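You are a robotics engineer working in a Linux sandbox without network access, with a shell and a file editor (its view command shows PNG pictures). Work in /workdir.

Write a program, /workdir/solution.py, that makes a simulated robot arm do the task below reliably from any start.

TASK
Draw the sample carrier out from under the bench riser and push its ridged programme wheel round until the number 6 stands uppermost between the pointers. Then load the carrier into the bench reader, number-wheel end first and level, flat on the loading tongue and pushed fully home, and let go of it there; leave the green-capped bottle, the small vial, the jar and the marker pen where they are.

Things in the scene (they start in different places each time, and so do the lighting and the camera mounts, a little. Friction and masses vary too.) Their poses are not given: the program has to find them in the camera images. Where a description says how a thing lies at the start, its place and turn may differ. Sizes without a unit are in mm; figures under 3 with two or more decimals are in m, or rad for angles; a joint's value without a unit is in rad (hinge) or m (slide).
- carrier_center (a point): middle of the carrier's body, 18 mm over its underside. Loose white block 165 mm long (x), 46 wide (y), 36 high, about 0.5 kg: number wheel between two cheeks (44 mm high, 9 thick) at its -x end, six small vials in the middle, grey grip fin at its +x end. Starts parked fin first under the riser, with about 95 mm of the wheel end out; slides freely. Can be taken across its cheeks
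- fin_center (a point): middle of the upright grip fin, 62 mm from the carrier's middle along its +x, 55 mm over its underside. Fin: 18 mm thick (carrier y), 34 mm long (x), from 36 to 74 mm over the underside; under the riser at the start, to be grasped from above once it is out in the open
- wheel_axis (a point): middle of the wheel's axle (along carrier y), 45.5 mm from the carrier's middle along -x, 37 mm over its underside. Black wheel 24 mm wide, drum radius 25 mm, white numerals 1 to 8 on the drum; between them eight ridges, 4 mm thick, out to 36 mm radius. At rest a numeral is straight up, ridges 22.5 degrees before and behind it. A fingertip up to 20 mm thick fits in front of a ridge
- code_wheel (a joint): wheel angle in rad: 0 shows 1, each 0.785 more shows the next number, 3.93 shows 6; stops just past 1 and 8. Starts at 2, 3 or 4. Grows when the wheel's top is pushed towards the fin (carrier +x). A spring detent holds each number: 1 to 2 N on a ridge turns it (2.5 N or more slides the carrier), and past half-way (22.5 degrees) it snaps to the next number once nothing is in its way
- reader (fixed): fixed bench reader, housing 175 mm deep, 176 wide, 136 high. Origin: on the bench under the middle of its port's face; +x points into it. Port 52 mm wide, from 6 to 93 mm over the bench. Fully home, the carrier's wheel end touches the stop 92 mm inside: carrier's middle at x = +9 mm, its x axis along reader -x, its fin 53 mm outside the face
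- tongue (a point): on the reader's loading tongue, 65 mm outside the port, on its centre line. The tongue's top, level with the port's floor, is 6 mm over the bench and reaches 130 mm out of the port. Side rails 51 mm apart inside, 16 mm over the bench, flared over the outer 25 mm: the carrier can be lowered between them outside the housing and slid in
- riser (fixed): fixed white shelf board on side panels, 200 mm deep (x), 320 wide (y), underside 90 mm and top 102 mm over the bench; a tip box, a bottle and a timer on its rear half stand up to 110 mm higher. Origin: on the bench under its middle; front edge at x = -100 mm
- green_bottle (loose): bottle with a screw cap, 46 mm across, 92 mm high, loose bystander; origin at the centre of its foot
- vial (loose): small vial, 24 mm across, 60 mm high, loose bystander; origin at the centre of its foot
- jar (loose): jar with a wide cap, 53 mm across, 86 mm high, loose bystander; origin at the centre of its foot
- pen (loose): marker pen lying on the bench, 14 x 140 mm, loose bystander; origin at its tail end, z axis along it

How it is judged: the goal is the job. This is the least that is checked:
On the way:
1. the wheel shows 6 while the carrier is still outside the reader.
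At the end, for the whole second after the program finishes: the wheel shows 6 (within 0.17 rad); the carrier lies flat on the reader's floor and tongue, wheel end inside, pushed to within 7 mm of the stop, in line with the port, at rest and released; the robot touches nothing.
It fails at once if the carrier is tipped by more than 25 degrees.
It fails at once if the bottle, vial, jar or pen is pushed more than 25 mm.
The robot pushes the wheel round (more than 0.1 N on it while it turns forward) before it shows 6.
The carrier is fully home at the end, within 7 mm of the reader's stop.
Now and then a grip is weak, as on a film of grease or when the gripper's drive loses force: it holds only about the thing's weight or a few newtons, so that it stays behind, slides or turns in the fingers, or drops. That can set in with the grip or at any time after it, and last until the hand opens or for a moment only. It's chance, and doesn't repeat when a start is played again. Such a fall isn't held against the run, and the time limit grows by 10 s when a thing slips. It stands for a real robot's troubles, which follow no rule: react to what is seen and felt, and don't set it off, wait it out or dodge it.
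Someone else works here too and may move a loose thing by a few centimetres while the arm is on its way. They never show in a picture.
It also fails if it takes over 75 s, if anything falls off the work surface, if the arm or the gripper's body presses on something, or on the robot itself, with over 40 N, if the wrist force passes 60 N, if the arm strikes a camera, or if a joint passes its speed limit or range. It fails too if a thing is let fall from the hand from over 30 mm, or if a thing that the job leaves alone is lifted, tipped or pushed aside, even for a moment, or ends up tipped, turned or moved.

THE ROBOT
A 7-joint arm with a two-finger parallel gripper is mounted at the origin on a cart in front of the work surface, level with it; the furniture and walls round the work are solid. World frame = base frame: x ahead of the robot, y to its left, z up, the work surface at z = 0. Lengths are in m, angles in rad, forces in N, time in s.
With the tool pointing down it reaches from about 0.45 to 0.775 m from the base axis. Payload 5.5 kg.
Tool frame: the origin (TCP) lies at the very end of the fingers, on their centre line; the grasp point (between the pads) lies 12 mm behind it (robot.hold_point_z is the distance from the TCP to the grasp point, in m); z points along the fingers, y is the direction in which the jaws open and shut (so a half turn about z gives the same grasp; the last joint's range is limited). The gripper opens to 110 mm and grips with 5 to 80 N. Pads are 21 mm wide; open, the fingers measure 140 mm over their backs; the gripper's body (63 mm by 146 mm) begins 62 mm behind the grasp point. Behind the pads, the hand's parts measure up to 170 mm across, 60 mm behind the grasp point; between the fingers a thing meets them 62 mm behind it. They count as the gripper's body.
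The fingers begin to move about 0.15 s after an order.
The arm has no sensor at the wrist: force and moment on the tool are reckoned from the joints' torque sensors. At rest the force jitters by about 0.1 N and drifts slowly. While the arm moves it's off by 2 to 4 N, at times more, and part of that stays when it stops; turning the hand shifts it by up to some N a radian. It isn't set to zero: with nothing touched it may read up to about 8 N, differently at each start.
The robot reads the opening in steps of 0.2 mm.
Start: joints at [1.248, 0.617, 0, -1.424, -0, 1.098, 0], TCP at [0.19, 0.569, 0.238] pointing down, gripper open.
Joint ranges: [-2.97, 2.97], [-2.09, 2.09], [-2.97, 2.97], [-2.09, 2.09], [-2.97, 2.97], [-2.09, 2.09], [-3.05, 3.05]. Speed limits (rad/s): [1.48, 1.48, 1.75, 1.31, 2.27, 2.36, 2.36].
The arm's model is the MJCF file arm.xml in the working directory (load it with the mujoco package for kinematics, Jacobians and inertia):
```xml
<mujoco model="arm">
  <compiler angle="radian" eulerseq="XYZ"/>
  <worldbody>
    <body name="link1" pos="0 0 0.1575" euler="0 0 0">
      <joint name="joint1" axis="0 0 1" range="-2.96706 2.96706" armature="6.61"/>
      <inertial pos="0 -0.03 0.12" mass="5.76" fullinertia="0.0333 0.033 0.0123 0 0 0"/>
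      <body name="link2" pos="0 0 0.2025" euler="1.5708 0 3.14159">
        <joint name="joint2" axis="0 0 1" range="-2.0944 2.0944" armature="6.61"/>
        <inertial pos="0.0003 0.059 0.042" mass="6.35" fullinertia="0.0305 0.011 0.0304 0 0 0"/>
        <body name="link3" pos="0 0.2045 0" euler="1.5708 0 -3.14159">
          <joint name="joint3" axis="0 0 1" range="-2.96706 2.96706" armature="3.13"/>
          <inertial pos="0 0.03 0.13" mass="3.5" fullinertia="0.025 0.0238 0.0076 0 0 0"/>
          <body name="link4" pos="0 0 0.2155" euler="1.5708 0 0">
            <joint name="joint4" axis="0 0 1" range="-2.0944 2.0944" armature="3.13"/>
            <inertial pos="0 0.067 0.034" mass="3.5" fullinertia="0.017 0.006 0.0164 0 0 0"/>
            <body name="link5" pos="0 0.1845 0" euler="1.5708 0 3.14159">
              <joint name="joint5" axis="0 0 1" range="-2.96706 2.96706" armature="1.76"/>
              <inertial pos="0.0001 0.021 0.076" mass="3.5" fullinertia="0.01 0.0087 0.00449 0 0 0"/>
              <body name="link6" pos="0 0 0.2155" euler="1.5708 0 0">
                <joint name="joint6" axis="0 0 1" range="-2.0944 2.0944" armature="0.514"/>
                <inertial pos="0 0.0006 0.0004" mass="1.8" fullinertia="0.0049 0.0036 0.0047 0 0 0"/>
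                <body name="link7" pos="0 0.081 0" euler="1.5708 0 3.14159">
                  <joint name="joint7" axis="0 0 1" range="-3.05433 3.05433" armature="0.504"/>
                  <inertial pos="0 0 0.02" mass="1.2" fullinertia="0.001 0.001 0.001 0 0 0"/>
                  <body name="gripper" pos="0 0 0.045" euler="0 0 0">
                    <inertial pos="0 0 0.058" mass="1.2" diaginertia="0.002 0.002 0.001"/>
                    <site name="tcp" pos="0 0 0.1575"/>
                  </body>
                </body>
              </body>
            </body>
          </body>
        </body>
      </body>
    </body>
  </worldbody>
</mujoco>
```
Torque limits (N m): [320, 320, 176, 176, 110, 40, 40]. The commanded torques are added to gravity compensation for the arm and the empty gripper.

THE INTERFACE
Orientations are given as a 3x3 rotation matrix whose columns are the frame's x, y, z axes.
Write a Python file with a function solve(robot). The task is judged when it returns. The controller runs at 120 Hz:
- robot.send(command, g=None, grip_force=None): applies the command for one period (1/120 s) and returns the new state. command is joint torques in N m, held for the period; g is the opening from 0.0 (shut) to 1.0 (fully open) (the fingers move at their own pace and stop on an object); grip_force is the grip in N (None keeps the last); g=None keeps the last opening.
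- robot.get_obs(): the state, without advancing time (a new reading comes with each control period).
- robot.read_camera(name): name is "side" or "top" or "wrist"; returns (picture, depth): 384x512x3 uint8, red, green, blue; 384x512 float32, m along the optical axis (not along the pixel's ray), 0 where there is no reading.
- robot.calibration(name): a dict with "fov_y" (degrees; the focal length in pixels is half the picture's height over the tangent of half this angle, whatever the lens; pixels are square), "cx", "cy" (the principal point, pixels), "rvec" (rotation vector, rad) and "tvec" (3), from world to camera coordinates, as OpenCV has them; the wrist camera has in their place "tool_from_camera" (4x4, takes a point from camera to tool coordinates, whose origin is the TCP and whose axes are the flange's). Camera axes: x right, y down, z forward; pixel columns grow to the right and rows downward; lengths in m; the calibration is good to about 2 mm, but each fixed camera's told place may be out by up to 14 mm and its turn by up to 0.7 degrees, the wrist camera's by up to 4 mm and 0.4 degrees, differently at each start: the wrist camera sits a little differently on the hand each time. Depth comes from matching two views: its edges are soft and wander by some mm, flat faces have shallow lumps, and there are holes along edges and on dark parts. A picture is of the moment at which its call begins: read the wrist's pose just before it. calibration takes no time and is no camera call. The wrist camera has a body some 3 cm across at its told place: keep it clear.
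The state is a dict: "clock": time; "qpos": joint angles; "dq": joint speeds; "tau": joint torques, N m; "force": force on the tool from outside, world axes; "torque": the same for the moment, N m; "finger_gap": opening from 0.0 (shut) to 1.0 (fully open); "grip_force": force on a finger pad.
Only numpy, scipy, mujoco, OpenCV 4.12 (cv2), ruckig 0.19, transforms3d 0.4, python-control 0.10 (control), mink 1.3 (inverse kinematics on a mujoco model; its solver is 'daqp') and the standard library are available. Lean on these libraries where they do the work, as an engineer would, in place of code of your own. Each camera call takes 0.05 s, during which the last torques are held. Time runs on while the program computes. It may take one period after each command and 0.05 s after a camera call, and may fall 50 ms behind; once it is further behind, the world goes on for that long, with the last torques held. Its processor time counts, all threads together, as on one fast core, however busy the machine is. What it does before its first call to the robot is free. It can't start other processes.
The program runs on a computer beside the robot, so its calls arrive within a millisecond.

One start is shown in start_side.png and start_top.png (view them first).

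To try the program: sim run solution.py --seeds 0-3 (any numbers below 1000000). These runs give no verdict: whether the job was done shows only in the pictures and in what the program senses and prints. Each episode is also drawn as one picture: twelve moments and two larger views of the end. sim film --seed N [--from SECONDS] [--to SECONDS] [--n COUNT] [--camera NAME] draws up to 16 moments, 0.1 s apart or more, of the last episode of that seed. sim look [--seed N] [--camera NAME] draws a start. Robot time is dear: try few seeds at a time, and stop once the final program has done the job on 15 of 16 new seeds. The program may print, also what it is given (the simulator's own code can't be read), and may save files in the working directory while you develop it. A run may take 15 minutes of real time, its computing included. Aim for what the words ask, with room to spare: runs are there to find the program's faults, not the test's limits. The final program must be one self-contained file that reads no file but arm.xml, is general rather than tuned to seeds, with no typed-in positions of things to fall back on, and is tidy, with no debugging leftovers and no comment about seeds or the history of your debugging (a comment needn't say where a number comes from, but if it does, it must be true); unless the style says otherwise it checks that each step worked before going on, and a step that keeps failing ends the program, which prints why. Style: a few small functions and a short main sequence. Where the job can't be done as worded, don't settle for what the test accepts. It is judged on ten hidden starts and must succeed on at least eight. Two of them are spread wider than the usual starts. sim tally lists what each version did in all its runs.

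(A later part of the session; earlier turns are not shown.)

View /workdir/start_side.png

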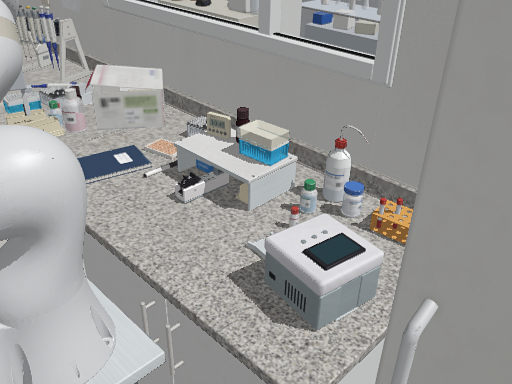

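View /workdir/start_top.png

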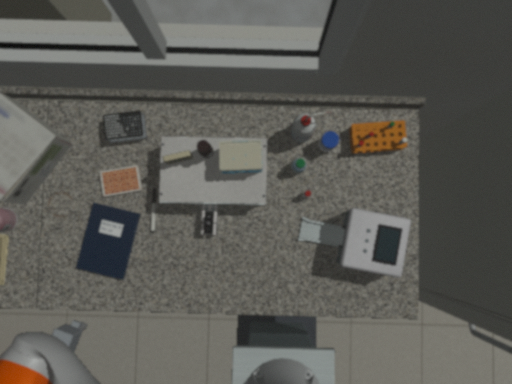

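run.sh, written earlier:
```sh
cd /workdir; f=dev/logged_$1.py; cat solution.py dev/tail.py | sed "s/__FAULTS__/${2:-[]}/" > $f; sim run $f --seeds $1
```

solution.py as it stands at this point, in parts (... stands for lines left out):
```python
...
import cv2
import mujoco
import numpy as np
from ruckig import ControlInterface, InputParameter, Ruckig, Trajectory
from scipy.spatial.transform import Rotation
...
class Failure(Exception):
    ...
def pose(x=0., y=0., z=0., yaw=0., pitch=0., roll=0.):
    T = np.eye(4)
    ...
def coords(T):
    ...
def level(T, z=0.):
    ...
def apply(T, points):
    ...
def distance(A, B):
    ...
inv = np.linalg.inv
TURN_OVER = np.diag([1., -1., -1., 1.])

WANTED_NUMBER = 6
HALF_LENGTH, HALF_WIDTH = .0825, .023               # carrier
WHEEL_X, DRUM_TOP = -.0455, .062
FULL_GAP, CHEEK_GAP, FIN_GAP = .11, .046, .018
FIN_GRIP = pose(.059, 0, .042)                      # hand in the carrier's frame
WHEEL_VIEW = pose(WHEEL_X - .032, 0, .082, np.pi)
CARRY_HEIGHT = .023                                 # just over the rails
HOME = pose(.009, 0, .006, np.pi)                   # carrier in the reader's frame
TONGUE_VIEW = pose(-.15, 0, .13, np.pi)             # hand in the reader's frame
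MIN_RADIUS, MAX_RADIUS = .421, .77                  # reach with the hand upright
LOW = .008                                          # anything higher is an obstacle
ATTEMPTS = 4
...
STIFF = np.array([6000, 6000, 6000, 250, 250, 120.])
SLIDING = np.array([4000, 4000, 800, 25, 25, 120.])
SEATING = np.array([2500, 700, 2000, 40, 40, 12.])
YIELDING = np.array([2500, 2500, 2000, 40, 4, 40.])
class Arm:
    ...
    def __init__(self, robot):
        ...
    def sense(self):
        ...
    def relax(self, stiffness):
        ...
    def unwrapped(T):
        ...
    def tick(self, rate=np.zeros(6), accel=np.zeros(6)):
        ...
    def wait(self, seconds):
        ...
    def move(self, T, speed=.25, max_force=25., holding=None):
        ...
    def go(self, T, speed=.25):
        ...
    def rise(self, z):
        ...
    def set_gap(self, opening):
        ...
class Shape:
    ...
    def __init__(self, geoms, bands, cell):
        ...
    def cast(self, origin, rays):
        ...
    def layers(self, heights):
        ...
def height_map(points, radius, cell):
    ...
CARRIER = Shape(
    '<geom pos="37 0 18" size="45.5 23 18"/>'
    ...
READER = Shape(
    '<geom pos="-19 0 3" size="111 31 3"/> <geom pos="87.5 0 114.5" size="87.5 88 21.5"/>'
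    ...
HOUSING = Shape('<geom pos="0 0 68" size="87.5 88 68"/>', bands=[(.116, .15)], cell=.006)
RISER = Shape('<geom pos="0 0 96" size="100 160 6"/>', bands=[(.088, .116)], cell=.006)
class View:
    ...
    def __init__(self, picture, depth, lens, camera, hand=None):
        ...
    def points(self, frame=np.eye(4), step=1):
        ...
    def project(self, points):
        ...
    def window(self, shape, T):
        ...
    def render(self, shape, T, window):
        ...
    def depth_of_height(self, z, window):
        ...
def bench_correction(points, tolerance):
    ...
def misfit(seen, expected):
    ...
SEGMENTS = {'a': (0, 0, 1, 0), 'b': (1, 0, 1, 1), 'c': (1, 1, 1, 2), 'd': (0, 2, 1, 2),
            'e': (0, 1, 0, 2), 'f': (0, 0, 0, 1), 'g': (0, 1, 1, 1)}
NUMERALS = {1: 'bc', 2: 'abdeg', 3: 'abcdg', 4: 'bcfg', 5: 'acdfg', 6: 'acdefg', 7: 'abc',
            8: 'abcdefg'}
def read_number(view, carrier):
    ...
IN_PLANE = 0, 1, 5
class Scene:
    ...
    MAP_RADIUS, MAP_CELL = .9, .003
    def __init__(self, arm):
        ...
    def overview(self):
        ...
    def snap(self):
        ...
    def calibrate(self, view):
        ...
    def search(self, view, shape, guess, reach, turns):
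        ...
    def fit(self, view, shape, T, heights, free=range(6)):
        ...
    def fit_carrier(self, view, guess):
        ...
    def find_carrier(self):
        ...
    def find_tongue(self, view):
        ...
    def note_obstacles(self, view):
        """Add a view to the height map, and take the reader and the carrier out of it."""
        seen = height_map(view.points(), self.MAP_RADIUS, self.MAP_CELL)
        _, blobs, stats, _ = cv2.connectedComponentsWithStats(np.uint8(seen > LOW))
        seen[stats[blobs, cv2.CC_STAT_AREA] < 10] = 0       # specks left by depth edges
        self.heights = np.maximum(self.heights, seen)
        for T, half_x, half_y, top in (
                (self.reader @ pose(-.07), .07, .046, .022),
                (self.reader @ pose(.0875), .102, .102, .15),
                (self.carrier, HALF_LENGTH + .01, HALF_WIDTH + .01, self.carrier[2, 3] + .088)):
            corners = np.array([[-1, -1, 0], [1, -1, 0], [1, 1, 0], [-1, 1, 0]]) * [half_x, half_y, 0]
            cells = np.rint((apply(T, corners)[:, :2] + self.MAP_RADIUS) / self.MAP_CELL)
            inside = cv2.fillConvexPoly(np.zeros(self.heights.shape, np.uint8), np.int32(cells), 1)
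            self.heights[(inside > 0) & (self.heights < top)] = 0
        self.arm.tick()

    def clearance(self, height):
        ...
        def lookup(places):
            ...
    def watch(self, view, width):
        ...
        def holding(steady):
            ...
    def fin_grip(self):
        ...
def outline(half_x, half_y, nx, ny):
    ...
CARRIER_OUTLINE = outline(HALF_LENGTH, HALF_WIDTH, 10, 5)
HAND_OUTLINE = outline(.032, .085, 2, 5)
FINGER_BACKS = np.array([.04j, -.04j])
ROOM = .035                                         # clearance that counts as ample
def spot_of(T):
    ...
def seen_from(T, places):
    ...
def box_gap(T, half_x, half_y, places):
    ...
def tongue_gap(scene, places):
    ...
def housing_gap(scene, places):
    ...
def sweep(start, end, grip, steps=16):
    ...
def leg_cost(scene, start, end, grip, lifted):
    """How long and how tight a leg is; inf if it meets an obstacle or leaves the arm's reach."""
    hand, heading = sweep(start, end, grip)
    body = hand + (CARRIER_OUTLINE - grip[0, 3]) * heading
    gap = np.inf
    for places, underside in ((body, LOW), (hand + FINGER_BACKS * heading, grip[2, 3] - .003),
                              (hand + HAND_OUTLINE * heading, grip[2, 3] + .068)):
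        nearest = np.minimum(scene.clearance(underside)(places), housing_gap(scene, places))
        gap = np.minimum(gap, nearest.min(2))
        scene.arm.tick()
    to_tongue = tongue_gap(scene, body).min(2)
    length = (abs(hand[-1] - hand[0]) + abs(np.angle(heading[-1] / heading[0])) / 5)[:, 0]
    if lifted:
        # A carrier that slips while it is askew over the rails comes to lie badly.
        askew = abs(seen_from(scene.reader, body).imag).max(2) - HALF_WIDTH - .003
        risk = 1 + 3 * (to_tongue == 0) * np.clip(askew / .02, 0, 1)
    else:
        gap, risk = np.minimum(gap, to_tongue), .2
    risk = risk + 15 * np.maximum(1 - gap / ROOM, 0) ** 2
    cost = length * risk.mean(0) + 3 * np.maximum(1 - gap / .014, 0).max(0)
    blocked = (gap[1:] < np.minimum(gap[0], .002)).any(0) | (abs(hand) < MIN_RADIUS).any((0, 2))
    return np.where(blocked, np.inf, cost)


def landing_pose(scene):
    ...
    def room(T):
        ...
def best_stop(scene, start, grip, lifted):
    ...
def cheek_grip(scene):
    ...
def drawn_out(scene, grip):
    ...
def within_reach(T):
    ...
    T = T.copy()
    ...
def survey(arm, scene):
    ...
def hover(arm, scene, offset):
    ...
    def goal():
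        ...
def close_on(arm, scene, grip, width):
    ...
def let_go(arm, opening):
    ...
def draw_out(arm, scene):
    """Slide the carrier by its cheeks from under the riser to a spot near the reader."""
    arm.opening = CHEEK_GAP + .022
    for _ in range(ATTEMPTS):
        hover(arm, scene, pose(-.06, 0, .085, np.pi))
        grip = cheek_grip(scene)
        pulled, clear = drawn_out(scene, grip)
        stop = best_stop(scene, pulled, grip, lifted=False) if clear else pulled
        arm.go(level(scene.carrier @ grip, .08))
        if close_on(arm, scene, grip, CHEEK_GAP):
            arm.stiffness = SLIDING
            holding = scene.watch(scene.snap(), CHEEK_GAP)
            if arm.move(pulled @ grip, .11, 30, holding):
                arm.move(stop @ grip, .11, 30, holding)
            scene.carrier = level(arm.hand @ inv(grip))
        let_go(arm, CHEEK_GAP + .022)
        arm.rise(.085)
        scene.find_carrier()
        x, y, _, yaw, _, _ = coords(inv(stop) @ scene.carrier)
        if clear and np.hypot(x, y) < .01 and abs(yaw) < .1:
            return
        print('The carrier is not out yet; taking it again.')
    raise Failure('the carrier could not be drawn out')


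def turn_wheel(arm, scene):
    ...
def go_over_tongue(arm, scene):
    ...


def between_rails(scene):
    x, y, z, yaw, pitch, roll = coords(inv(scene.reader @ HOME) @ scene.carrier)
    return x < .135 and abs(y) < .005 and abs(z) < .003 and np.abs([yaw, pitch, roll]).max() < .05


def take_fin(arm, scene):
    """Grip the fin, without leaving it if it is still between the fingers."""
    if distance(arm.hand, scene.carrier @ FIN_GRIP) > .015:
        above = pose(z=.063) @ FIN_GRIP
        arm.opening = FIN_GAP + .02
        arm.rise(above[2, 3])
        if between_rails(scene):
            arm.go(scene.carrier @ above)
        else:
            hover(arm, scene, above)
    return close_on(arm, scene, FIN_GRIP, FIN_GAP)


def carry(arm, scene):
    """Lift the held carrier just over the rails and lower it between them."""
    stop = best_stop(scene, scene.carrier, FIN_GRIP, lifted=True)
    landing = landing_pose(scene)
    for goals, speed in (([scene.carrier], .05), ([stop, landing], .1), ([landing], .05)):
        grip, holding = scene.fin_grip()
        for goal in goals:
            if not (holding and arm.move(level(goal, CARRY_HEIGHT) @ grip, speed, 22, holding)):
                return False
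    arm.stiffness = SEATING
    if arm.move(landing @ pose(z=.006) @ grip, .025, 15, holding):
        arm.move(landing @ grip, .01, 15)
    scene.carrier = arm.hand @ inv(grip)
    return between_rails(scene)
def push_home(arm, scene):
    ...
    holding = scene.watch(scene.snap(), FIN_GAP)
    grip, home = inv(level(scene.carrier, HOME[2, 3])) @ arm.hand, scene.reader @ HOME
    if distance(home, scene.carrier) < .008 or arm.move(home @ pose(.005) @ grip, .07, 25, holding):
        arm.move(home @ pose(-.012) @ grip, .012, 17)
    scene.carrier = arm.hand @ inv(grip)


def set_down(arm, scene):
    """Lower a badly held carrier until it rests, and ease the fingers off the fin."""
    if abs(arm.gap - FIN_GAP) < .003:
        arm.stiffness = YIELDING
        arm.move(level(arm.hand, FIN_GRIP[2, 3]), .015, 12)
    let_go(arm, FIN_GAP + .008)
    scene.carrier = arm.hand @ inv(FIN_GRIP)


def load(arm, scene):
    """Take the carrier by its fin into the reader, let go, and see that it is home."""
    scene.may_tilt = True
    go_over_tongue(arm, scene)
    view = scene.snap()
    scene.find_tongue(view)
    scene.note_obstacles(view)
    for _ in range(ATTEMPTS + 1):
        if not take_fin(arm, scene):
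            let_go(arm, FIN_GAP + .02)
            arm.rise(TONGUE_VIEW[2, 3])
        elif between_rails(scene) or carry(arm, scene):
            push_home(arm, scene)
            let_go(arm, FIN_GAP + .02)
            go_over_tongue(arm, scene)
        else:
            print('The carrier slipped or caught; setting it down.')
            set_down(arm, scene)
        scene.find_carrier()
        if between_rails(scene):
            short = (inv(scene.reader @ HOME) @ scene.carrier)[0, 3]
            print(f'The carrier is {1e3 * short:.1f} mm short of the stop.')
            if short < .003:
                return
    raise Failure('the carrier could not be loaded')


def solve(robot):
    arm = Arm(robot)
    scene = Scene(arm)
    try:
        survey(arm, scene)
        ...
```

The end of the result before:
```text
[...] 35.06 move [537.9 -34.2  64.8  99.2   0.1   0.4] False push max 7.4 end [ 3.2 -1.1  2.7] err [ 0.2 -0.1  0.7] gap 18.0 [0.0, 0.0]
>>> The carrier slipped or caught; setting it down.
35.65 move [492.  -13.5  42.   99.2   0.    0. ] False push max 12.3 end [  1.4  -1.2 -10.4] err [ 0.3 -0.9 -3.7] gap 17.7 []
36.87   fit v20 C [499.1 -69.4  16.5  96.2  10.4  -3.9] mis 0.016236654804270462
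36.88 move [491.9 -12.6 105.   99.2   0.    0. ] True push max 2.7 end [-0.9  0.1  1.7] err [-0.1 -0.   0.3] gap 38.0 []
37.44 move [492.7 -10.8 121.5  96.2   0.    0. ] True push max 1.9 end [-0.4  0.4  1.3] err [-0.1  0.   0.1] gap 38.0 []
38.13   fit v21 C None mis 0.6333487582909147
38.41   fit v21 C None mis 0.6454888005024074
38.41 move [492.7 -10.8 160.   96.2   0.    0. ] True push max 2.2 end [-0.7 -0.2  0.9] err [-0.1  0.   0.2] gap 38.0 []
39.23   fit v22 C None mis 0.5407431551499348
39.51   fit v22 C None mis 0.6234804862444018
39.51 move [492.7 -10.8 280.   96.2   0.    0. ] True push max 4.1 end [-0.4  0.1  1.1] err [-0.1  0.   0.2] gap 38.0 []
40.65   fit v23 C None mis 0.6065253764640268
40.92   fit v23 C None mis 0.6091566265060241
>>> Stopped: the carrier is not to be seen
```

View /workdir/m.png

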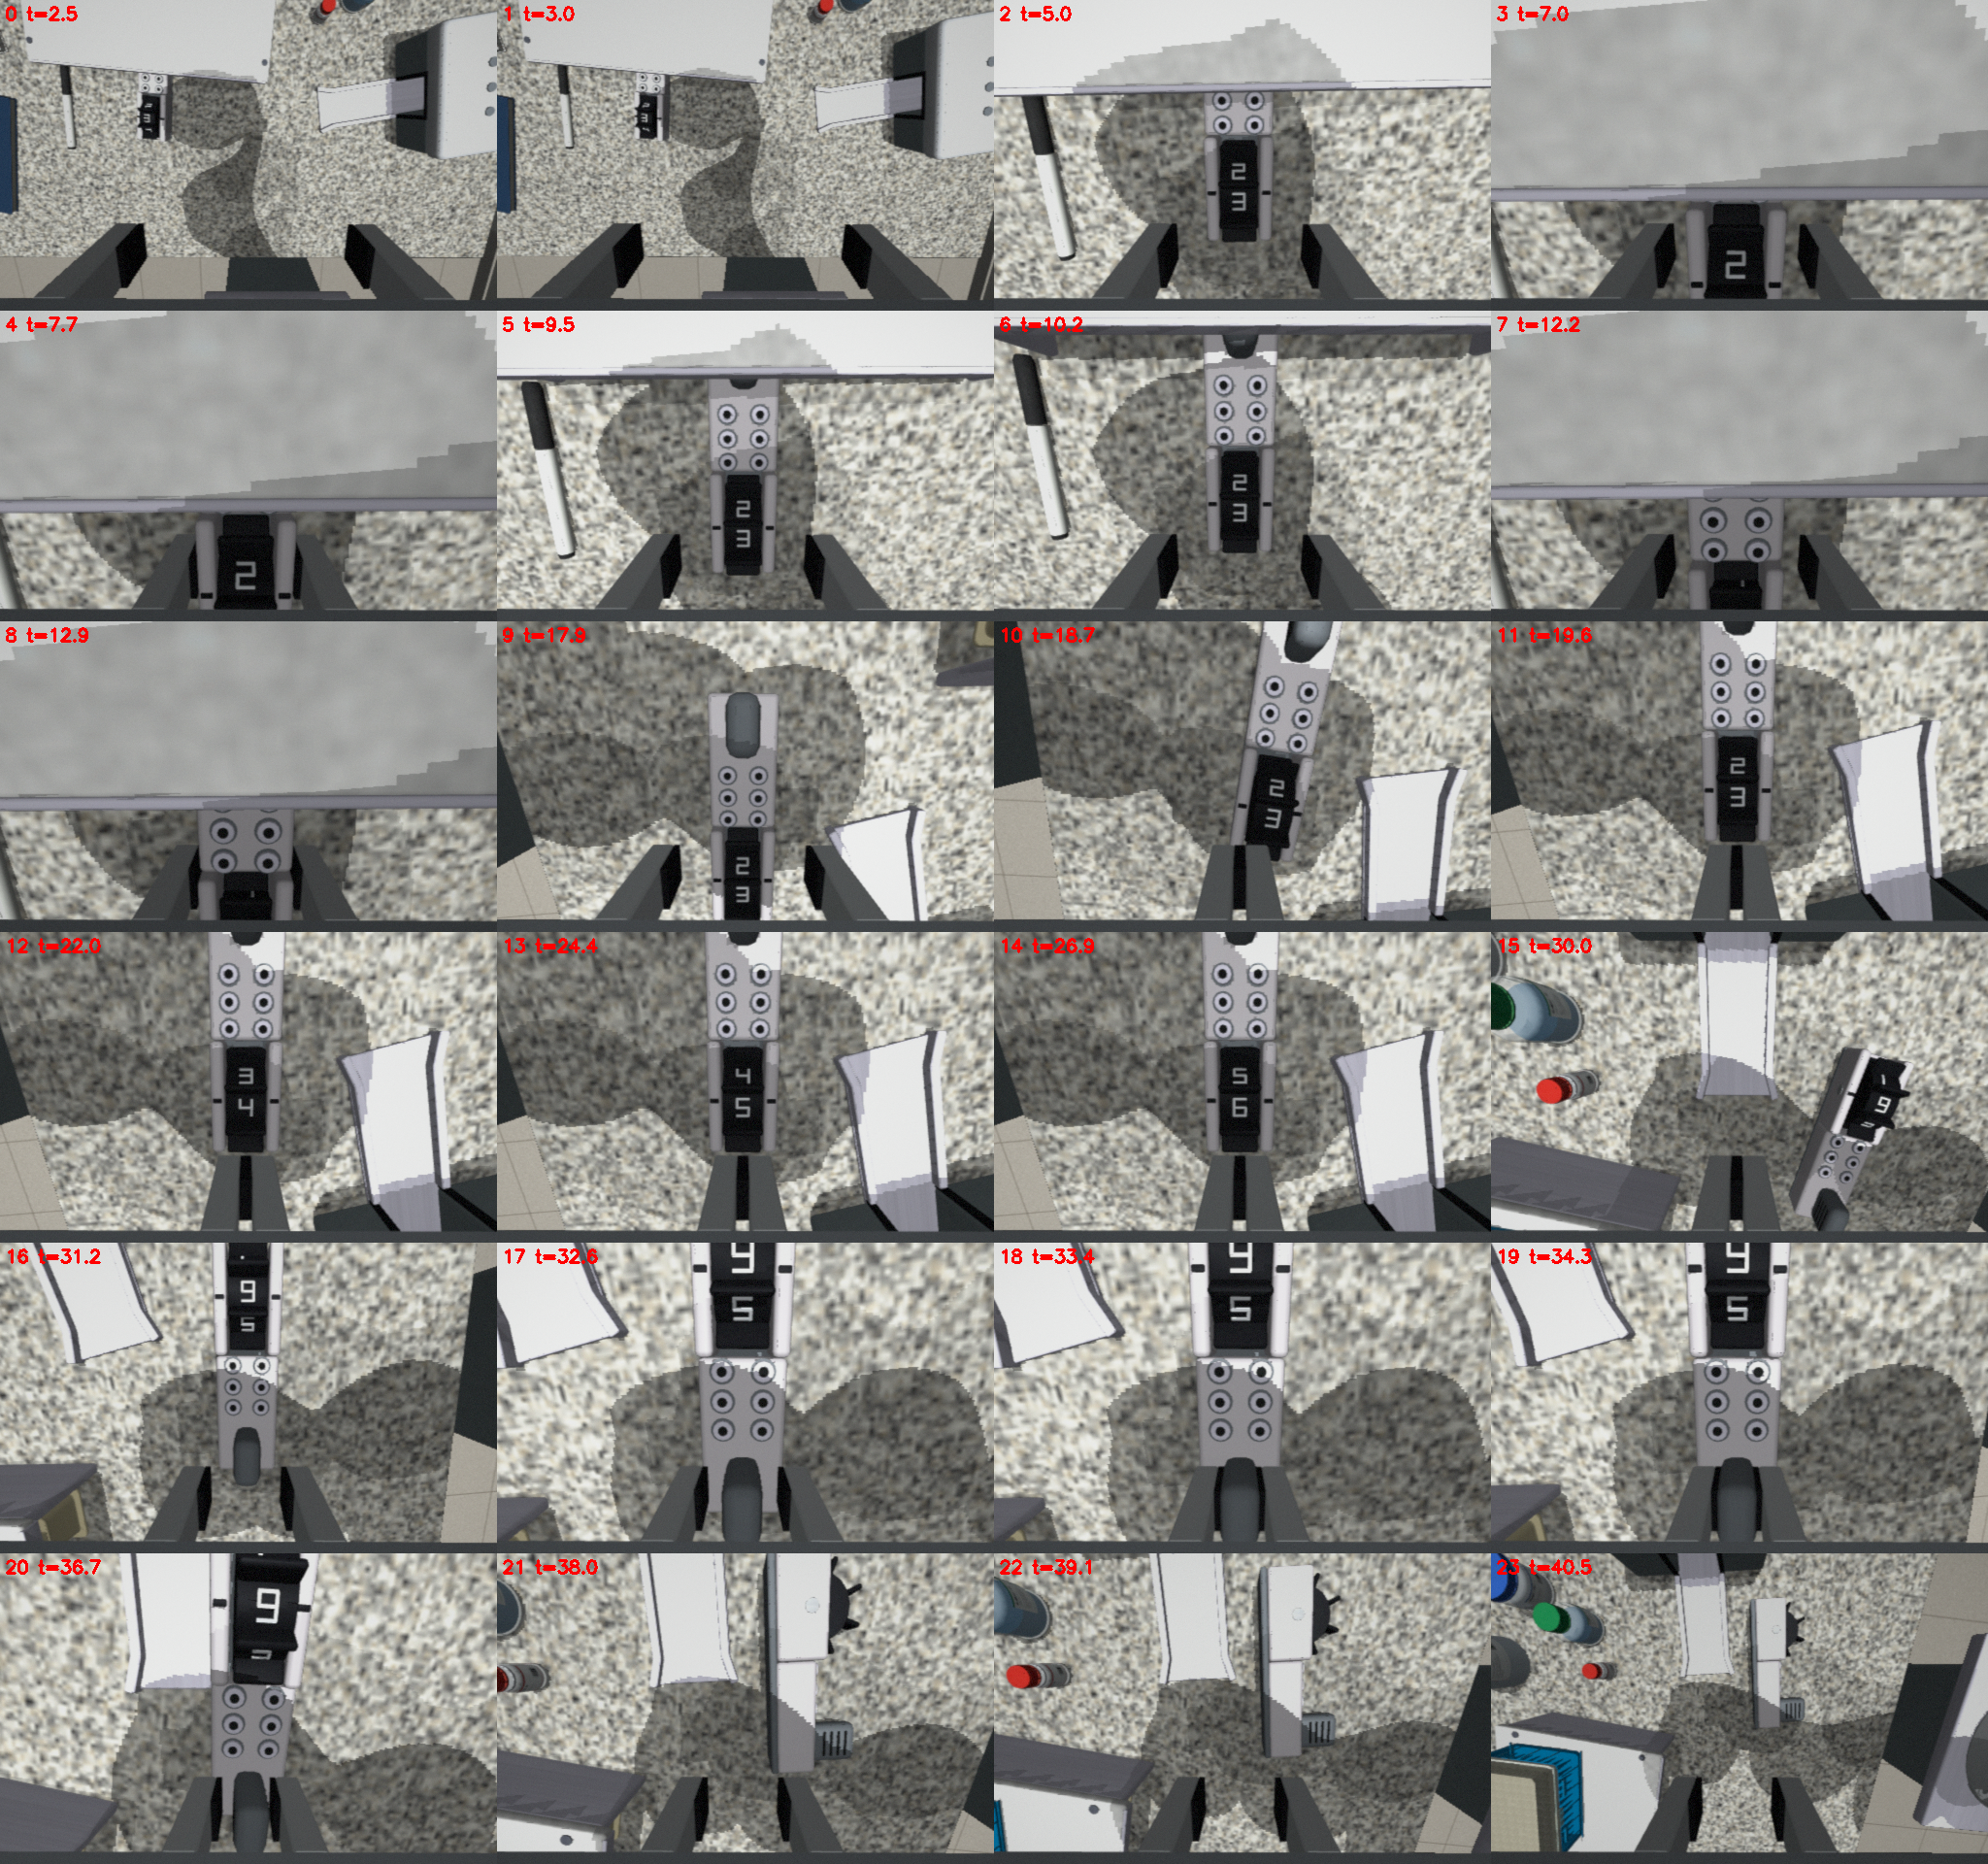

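```bash
cd /workdir; python - <<'E'
exec(open('dev/ed.py').read())
rep("risk = 1 + 3 * (to_tongue","risk = 1 + 12 * (to_tongue")
rep('''            corners = np.array([[-1, -1, 0], [1, -1, 0], [1, 1, 0], [-1, 1, 0]]) * [half_x, half_y, 0]
''','''            corners = np.c_[[-1, 1, 1, -1], [-1, -1, 1, 1], np.zeros(4)] * [half_x, half_y, 0]
''')
between("def take_fin","def carry",'''def take_fin(arm, scene):
    """Grip the fin. A carrier that lies tilted may be leaning on a finger and would fall over
    if the hand left it, so that is gripped afresh where it is."""
    x, y, z, _, pitch, _ = coords(inv(arm.hand) @ scene.carrier @ FIN_GRIP)
    tilted = scene.carrier[2, 2] < np.cos(.04)
    if tilted and abs(x) < .028 and abs(y) < .012 and z > -.032:
        arm.move(arm.hand @ pose(x, 0, z, 0, pitch), .04, 12)
        arm.set_gap(0)
        return abs(arm.gap - FIN_GAP) < .003
    if arm.opening != FIN_OPENING:
        arm.set_gap(FIN_OPENING)
    if np.hypot(x, y) > .008:
        above = pose(z=.063) @ FIN_GRIP
        arm.rise(above[2, 3])
        if between_rails(scene):
            arm.go(scene.carrier @ above)
        else:
            hover(arm, scene, above)
    return close_on(arm, scene, FIN_GRIP, FIN_GAP)


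''')
rep("if np.hypot(x, y) > .008:\n        above","if np.linalg.norm([x, y, z / 3]) > .008:\n        above")
rep("np.linalg.norm([x, y, z / 3]) > .008","np.hypot(x, y) > .008 or z < -.03")
between("def set_down","def solve",'''def set_down(arm, scene):
    """Lower a badly held carrier until it rests, and ease the fingers off the fin."""
    if abs(arm.gap - FIN_GAP) < .003:
        arm.stiffness = YIELDING
        arm.move(level(arm.hand, FIN_GRIP[2, 3]), .015, 12)
    if arm.opening == 0:
        scene.carrier = arm.hand @ inv(FIN_GRIP)
    let_go(arm, max(arm.opening, FIN_GAP + .008))


def load(arm, scene):
    """Take the carrier by its fin into the reader, let go, and see that it is home."""
    scene.may_tilt = True
    arm.opening = FIN_OPENING
    go_over_tongue(arm, scene)
    view = scene.snap()
    scene.find_tongue(view)
    scene.note_obstacles(view)
    for _ in range(ATTEMPTS + 1):
        if take_fin(arm, scene) and (between_rails(scene) or carry(arm, scene)):
            push_home(arm, scene)
            let_go(arm, FIN_OPENING)
            go_over_tongue(arm, scene)
        else:
            print('The carrier slipped or caught; taking it again.')
            set_down(arm, scene)
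        scene.find_carrier()
        if between_rails(scene):
            short = (inv(scene.reader @ HOME) @ scene.carrier)[0, 3]
            print(f'The carrier is {1e3 * max(short, 0):.1f} mm short of the stop.')
            if short < .003:
                return
    raise Failure('the carrier could not be loaded')


''')
rep("FIN_GRIP = pose","CHEEK_OPENING, FIN_OPENING = CHEEK_GAP + .022, FIN_GAP + .02\nFIN_GRIP = pose")
rep("arm.opening = CHEEK_GAP + .022","arm.opening = CHEEK_OPENING"); rep("let_go(arm, CHEEK_GAP + .022)","let_go(arm, CHEEK_OPENING)")
rep('''    if abs(arm.gap - FIN_GAP) < .003:
        arm.stiffness = YIELDING''','''    if abs(arm.gap - FIN_GAP) < .003:
        arm.stiffness = YIELDING''')
save()
E
python dev/plan.py data/run_22582079.pkl data/run_2251012.pkl data/run_22582255.pkl data/run_2249359.pkl data/run_22548332.pkl data/run_2249465.pkl; sim tally | tail -4
```

View /workdir/m.png

```text
version 8, dev/logged_30.py: 1 runs, on seeds 30; peak wrist force 17 N, highest fall 0 mm, largest shift of a thing to be left alone 1 mm
version 9, dev/logged_32.py: 1 runs, on seeds 32; peak wrist force 12 N, highest fall 3 mm, largest shift of a thing to be left alone 1 mm
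version 10, dev/logged_17.py: 1 runs, on seeds 17; peak wrist force 17 N, highest fall 0 mm, largest shift of a thing to be left alone 1 mm
The program as it stands hasn't run.
Traceback (most recent call last):
  File "/workdir/dev/plan.py", line 16, in <module>
    t=time.time(); g=cheek_grip(sc); c=drawn_out(sc,g); L=landing_pose(sc); st=best_stop(sc,c,g,False); via=best_stop(sc,st,FIN_GRIP,True); print(f,g[0,3],show(c),show(st),show(via),show(inv(sc.reader)@L),time.time()-t)
                                                                               ~~~~~~~~~^^^^^^^^^^^^^^
  File "/workdir/solution.py", line 636, in best_stop
    places, yaws = np.append(places, spot_of(start)[0]), np.append(yaws, spot_of(start)[1])
                                     ~~~~~~~^^^^^^^
  File "/workdir/solution.py", line 562, in spot_of
    x, y, _, yaw, _, _ = coords(T)
                         ~~~~~~^^^
  File "/workdir/solution.py", line 31, in coords
    return np.r_[T[:3, 3], Rotation.from_matrix(T[:3, :3]).as_euler('ZYX')]
                 ~^^^^^^^
TypeError: tuple indices must be integers or slices, not tuple
```

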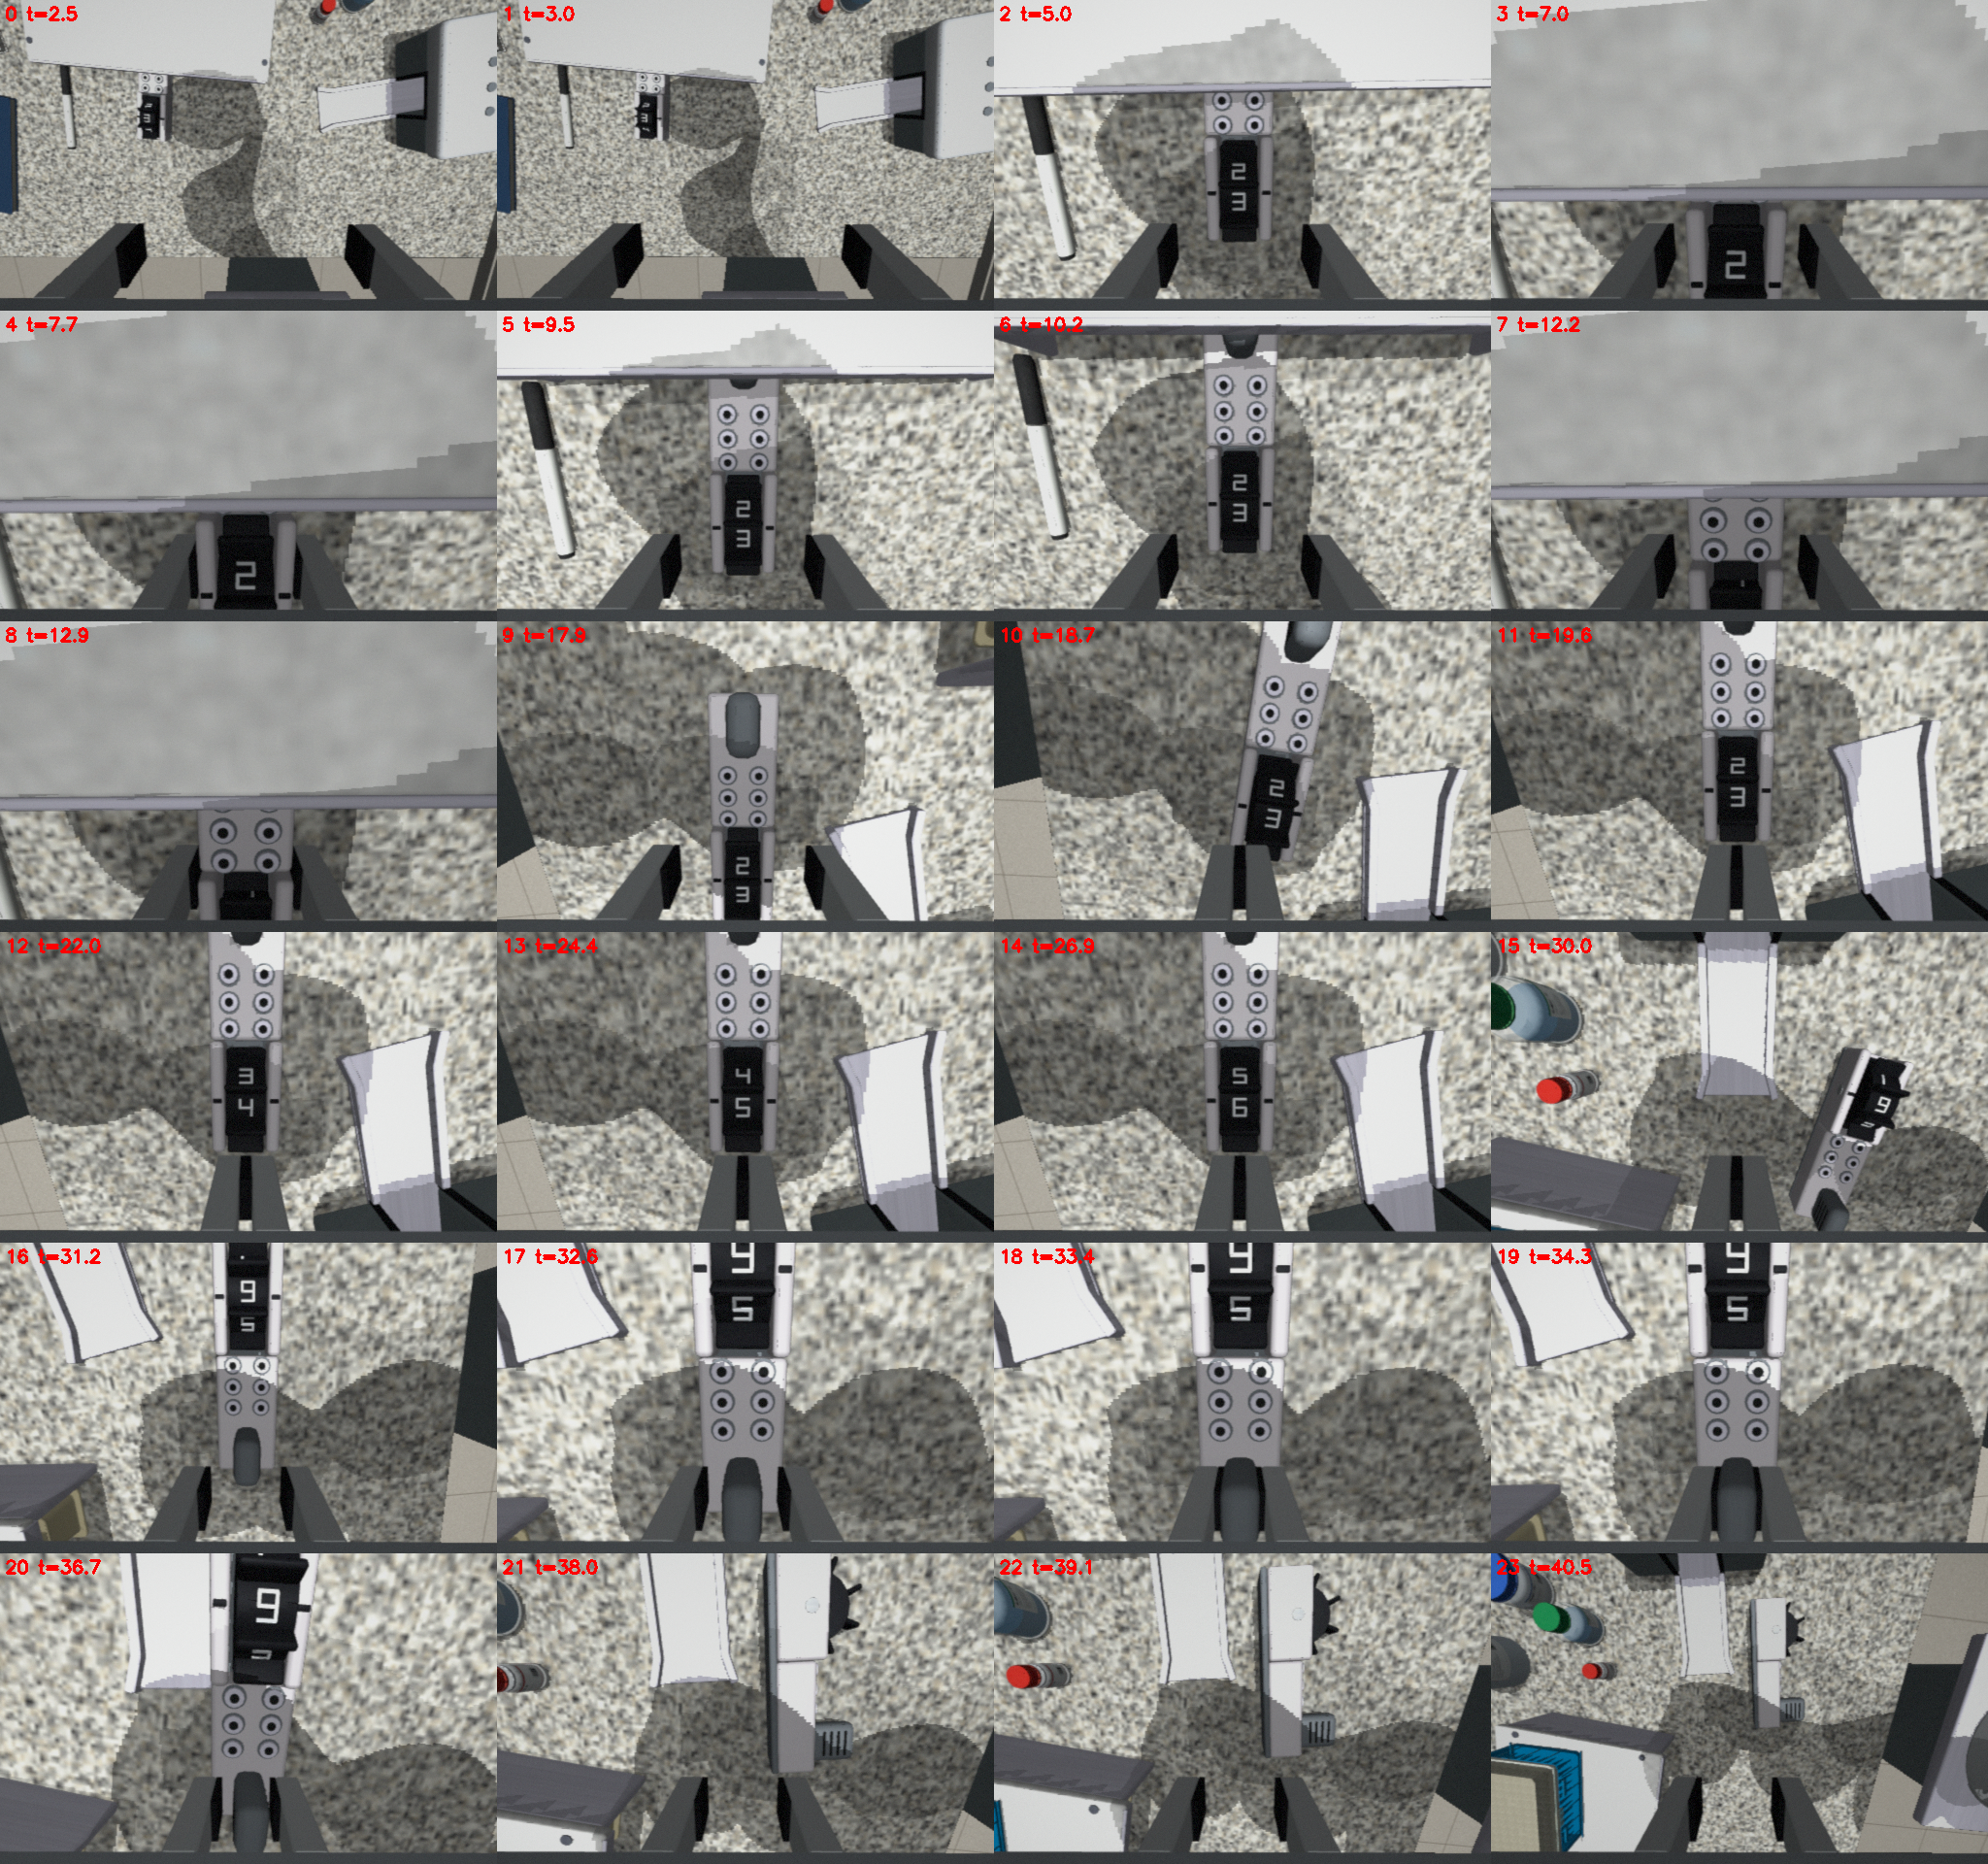

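```bash
cd /workdir; sed -i 's/c=drawn_out(sc,g);/c=drawn_out(sc,g)[0];/' dev/plan.py; python dev/plan.py data/run_22582079.pkl data/run_2251012.pkl data/run_22582255.pkl data/run_2249359.pkl data/run_22548332.pkl data/run_2249465.pkl
```

View /workdir/m.png

```text
data/run_22582079.pkl -0.035 [474.85 226.9    0.    -5.23   0.     0.  ] [453.1  169.16   0.    99.38   0.     0.  ] [539.06 -44.7    0.    99.38   0.     0.  ] [-94.5    0.     6.   180.01   0.     0.  ] 0.11355900764465332
data/run_2251012.pkl -0.04 [509.78 150.39   0.     7.74   0.     0.  ] [477.21 -90.7    0.    81.25   0.     0.  ] [477.21 -90.7    0.    81.25   0.     0.  ] [-92.5    0.     6.   180.01   0.     0.  ] 0.11833429336547852
data/run_22582255.pkl -0.045 [442.62 149.99   0.    28.81   0.     0.  ] [436.86  82.01   0.   100.78   0.     0.  ] [460.22 -40.79   0.   100.78   0.     0.  ] [-94.5    0.     6.   180.01   0.     0.  ] 0.08710265159606934
data/run_2249359.pkl -0.045 [484.2  234.44   0.     6.56   0.     0.  ] [501.79  65.89   0.   100.07   0.     0.  ] [523.64 -57.19   0.   100.07   0.     0.  ] [-94.5    0.     6.   180.01   0.     0.  ] 0.10321903228759766
data/run_22548332.pkl -0.035 [522.4  190.57   0.    14.66   0.     0.  ] [468.18 125.73   0.    90.91   0.     0.  ] [470.15   0.75   0.    90.91   0.     0.  ] [-94.5    0.     6.   180.01   0.     0.  ] 0.09711813926696777
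data/run_2249465.pkl -0.045 [467.02 192.95   0.    -3.11   0.     0.  ] [447.1  199.7    0.    94.04   0.     0.  ] [484.33  26.89   0.    94.04   0.     0.  ] [-94.5    0.     6.   180.01   0.     0.  ] 0.10591483116149902
```

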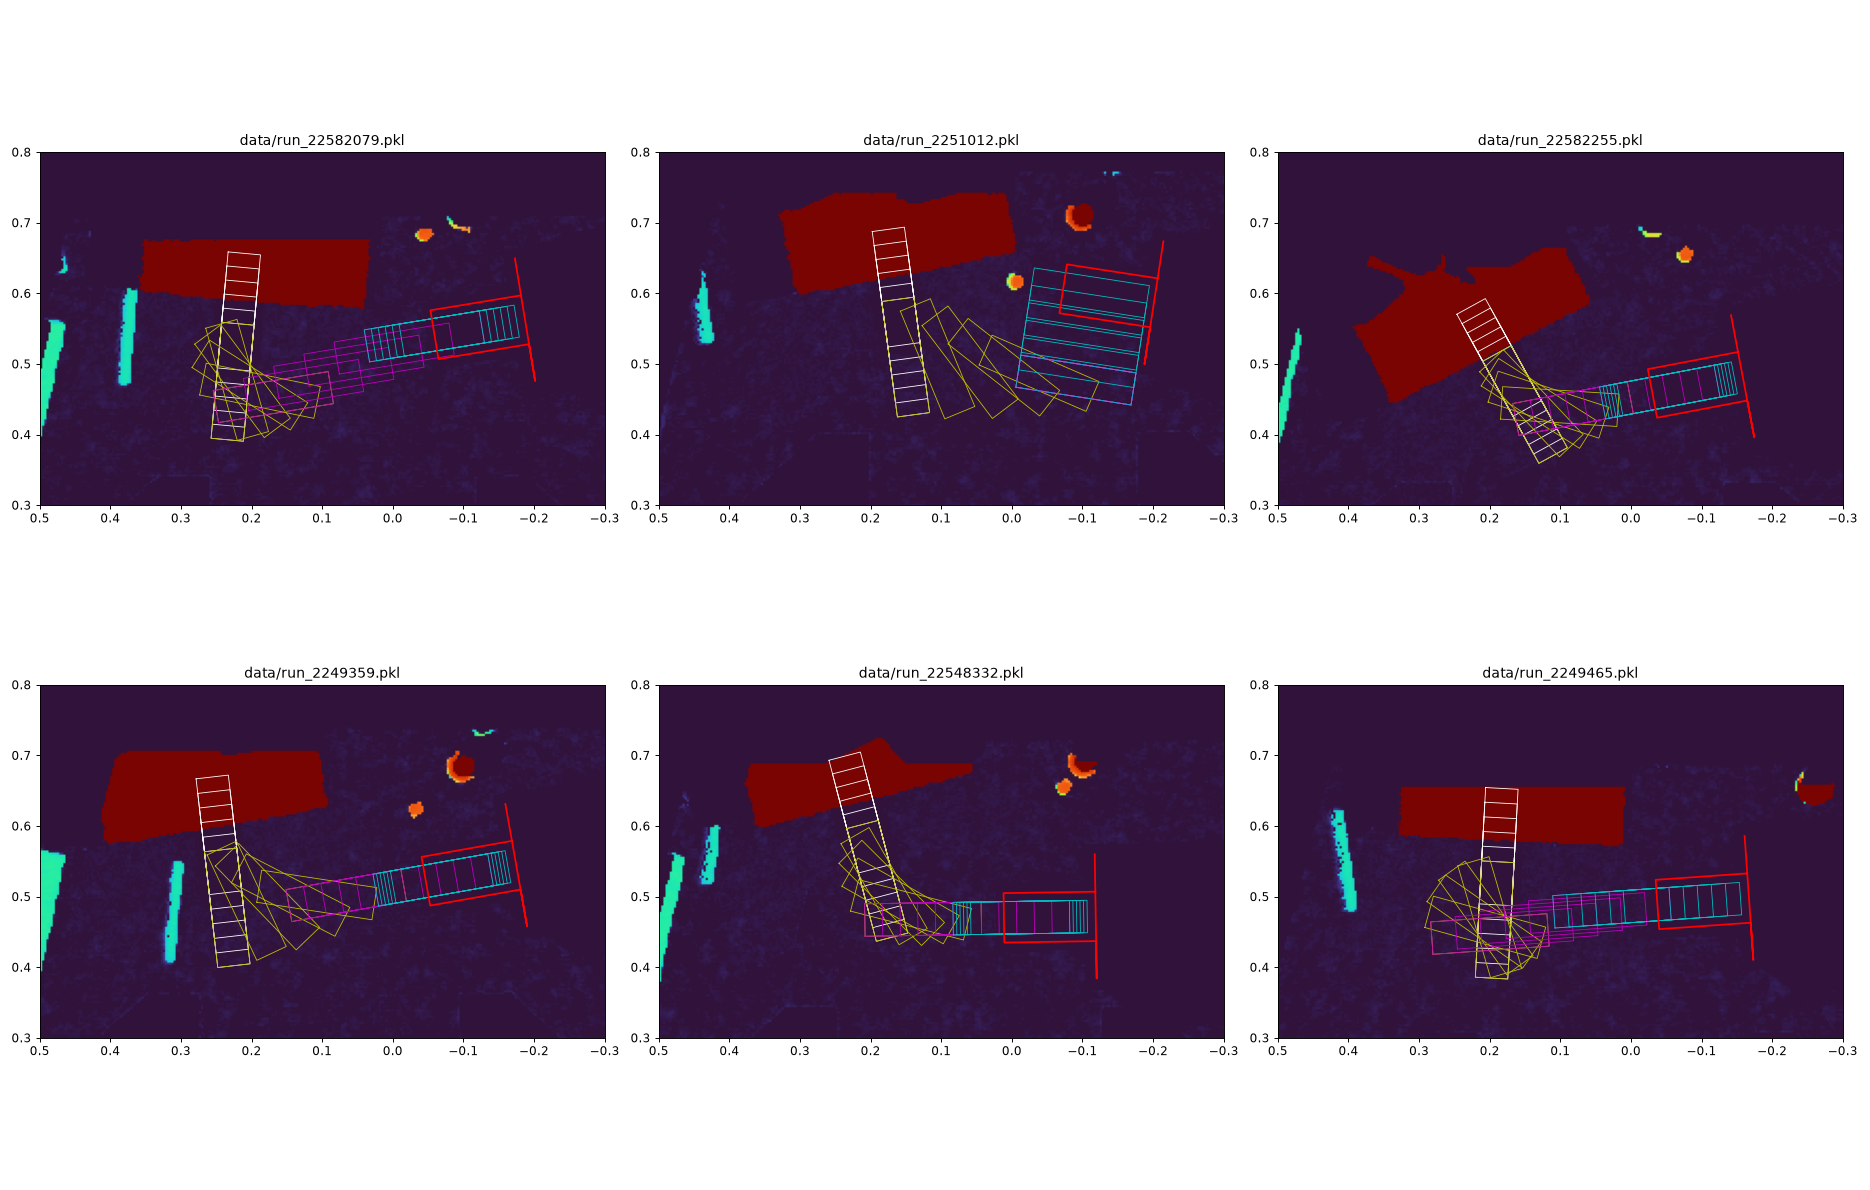

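```bash
cd /workdir; bash dev/run.sh 13 "[('carry',2.0,'weak',.3),('carry',7.6,18.8,99)]" > o30; cat o30; awk '/wheel shows 6/{p=1} p' $(ls -t data/run*.txt | head -1) | cut -c1-190
```

```text
seed 13: ran (46.57 s, 0.73 s of it while the program computed)
  peaks (forces smoothed over 0.04 s; joint_speed as a share of its limit): {'wrist_N': 17.03, 'joint_speed': 0.73}
  printed:
    The wheel shows 4
    The wheel shows 5
    The wheel shows 6
    The carrier slipped or caught; taking it again.
    The carrier slipped or caught; taking it again.
    The carrier is 0.0 mm short of the stop.
    Done.
    data/run_22598356 t=45.3
seed 13 drawn, picture: /workdir/pics/film_17_13.png
1 run
>>> The wheel shows 6
18.58 move [ 464.8 -166.   130.   -99.1    0.     0. ] True push max 2.6 end [-0.8  0.6  1.6] err [-0.1  0.   0.3] gap 38.0 []
19.18 move [609.3 -52.5 130.   81.3   0.    0. ] True push max 4.0 end [ 0.4  0.3 -0.2] err [ 0.3  0.1 -0.1] gap 38.0 []
21.93   fit v9 R [ 586.8 -200.1    0.   -98.6    0.     0. ] mis 0.0029955067398901645
21.94 move [486.5 -31.2 105.   80.9   0.    0. ] True push max 8.2 end [-2.4  0.   0.7] err [-0.7  0.1  0.2] gap 38.0 []
23.04   fit v10 C [477.2 -88.9  -0.3  81.   -0.1   0. ] mis 0.01319714363192624
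23.05 move [486.5 -30.7  41.8  81.   -0.1   0. ] True push max 2.2 end [ 0.5  0.1 -1.5] err [ 0.1  0.  -0.1] gap 38.0 []
24.49   fit v11 C [477.3 -89.   -0.2  81.   -0.2   0. ] mis 0.016007177259420153
25.27   fit v12 C [477.2 -89.   -0.3  81.   -0.2  -0. ] mis 0.00956865127582017
        in hand [59.2 -0.2 41.8 -0.1  0.1  0. ]
25.27 move [486.7 -30.6  64.8  80.9   0.1   0. ] True push max 6.7 end [-1.   0.3  5.9] err [-0.  -0.   0.9] gap 17.7 [0.0, 0.0]
26.22   fit v13 C [477.5 -88.9  22.   81.   -0.1  -0.1] mis 0.010702746365105008
        in hand [59.2 -0.1 41.8 -0.1  0.2  0.2]
26.22 move [461.1 -29.6  64.8  81.2   0.2   0.2] True push max 6.3 end [-1.1  0.   5.4] err [-0.  -0.   0.8] gap 17.7 [0.0]
*** FAULT ('carry', 2.0, 'weak', 0.3) 27.025
26.71 move [609.4 -52.1  64.8  81.2   0.2   0.2] False push max 6.7 end [ 2.5 -0.   2.5] err [0.1 0.  0.7] gap 17.8 [0.0]
>>> The carrier slipped or caught; taking it again.
27.18 move [489.1 -33.9  42.   81.2   0.    0. ] True push max 10.4 end [-0.5 -5.2 -5.4] err [-0.2 -2.  -3.1] gap 17.7 []
29.46   fit v14 C [480.5 -89.2  -0.2  81.3  -0.2   0.2] mis 0.017672504747837096
29.97 move [489.6 -31.   42.   81.3  -0.2   0.2] True push max 1.9 end [-0.2 -0.9 -0. ] err [ 0.  -0.1 -0. ] gap 38.0 []
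30.60   fit v15 C [480.6 -89.2  -0.3  81.3  -0.2   0.1] mis 0.016429819177564798
31.43   fit v16 C [480.6 -89.3  -0.2  81.5  -0.2   0.1] mis 0.009085402786190187
        in hand [59.2 -0.2 42.  -0.2  0.   0.1]
31.43 move [489.8 -30.8  65.   81.1   0.    0.1] False push max 6.6 end [-0.5  1.   6.5] err [0.1 0.  0.7] gap 17.7 [0.06, 0.88]
>>> The carrier slipped or caught; taking it again.
*** FAULT ('carry', 7.6, 18.8, 99) 32.625
31.88 move [489.7 -30.9  42.   81.2   0.    0. ] True push max 7.0 end [ 0.2  0.  -0.9] err [ 0.1 -0.1 -0.7] gap 18.8 []
33.68   fit v17 C [480.8 -88.   -0.3  81.3  -0.2   0.1] mis 0.015224160941129949
34.20 move [489.8 -29.8  42.   81.3  -0.2   0.1] True push max 1.0 end [ 0.1  0.2 -0.3] err [-0.  0.  0.] gap 38.0 []
34.59   fit v18 C [480.7 -88.   -0.2  81.3  -0.2   0.1] mis 0.016709936275666745
35.36   fit v19 C [480.8 -88.1  -0.3  81.4  -0.2  -0. ] mis 0.010799354057327413
        in hand [59.1 -0.2 42.  -0.1  0.   0.1]
35.36 move [489.9 -29.6  65.   81.1   0.    0.1] True push max 7.0 end [-0.2  0.   6.1] err [ 0.  -0.   0.9] gap 17.7 [0.0, 0.0]
36.25   fit v20 C [480.7 -87.8  22.   81.4  -0.2   0. ] mis 0.010025824092359107
        in hand [59.  -0.3 42.  -0.2  0.1  0.1]
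36.25 move [461.3 -29.8  65.   81.1   0.1   0.1] True push max 7.1 end [-1.1 -0.   5.7] err [-0.  -0.   0.8] gap 17.7 [0.0]
36.84 move [609.6 -52.3  65.   81.1   0.1   0.1] True push max 6.9 end [ 2.3 -0.4  3.9] err [ 0.5 -0.   0.7] gap 17.7 [0.0, 0.0, 0.0, 0.0, 0.0, 0.0, 0.0, 0.0, 0.0]
38.77   fit v21 C [ 600.2 -110.5   22.2   81.3   -0.1   -0.2] mis 0.009268169156748544
        in hand [59.  -0.3 42.  -0.2  0.1  0.1]
38.77 move [609.5 -52.3  65.   81.2   0.1   0.1] True push max 5.3 end [-0.4  0.3  4.6] err [ 0.1 -0.   0.8] gap 17.7 []
38.94 move [609.5 -52.3  54.   81.2   0.1   0.1] True push max 7.5 end [ 0.  -0.2  4.6] err [ 0.  -0.1  2.4] gap 17.7 [0.0, 0.0]
39.51 move [609.5 -52.3  48.   81.2   0.1   0.1] True push max 5.2 end [ 0.6 -0.1 -0.5] err [ 0.1 -0.1 -0.1] gap 17.7 []
40.34 move [ 595.3 -145.8   48.    81.2   -0.     0.2] True push max 4.1 end [-0.5 -3.3 -0.3] err [-0.2 -1.3 -0. ] gap 17.7 [0.0, 0.0, 0.0, 0.0, 0.0, 0.01, 0.0, 0.0]
41.89 move [ 592.8 -162.7   48.    81.2   -0.     0.2] False push max 17.7 end [ -1.5 -14.6  -0. ] err [-0.2 -5.7 -0.1] gap 17.7 []
43.33 move [ 593.8 -150.9  130.    81.4    0.     0. ] True push max 2.6 end [-0.7  0.5  0.7] err [-0.1  0.   0.2] gap 38.0 []
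44.06 move [609.3 -51.8 130.   81.4   0.    0. ] True push max 2.9 end [ 0.6  1.2 -0. ] err [0.  0.3 0. ] gap 38.0 []
45.05   fit v23 C [ 584.7 -209.3    6.3   81.1    0.5    0. ] mis 0.00761307657859382
>>> The carrier is 0.0 mm short of the stop.
>>> Done.
```

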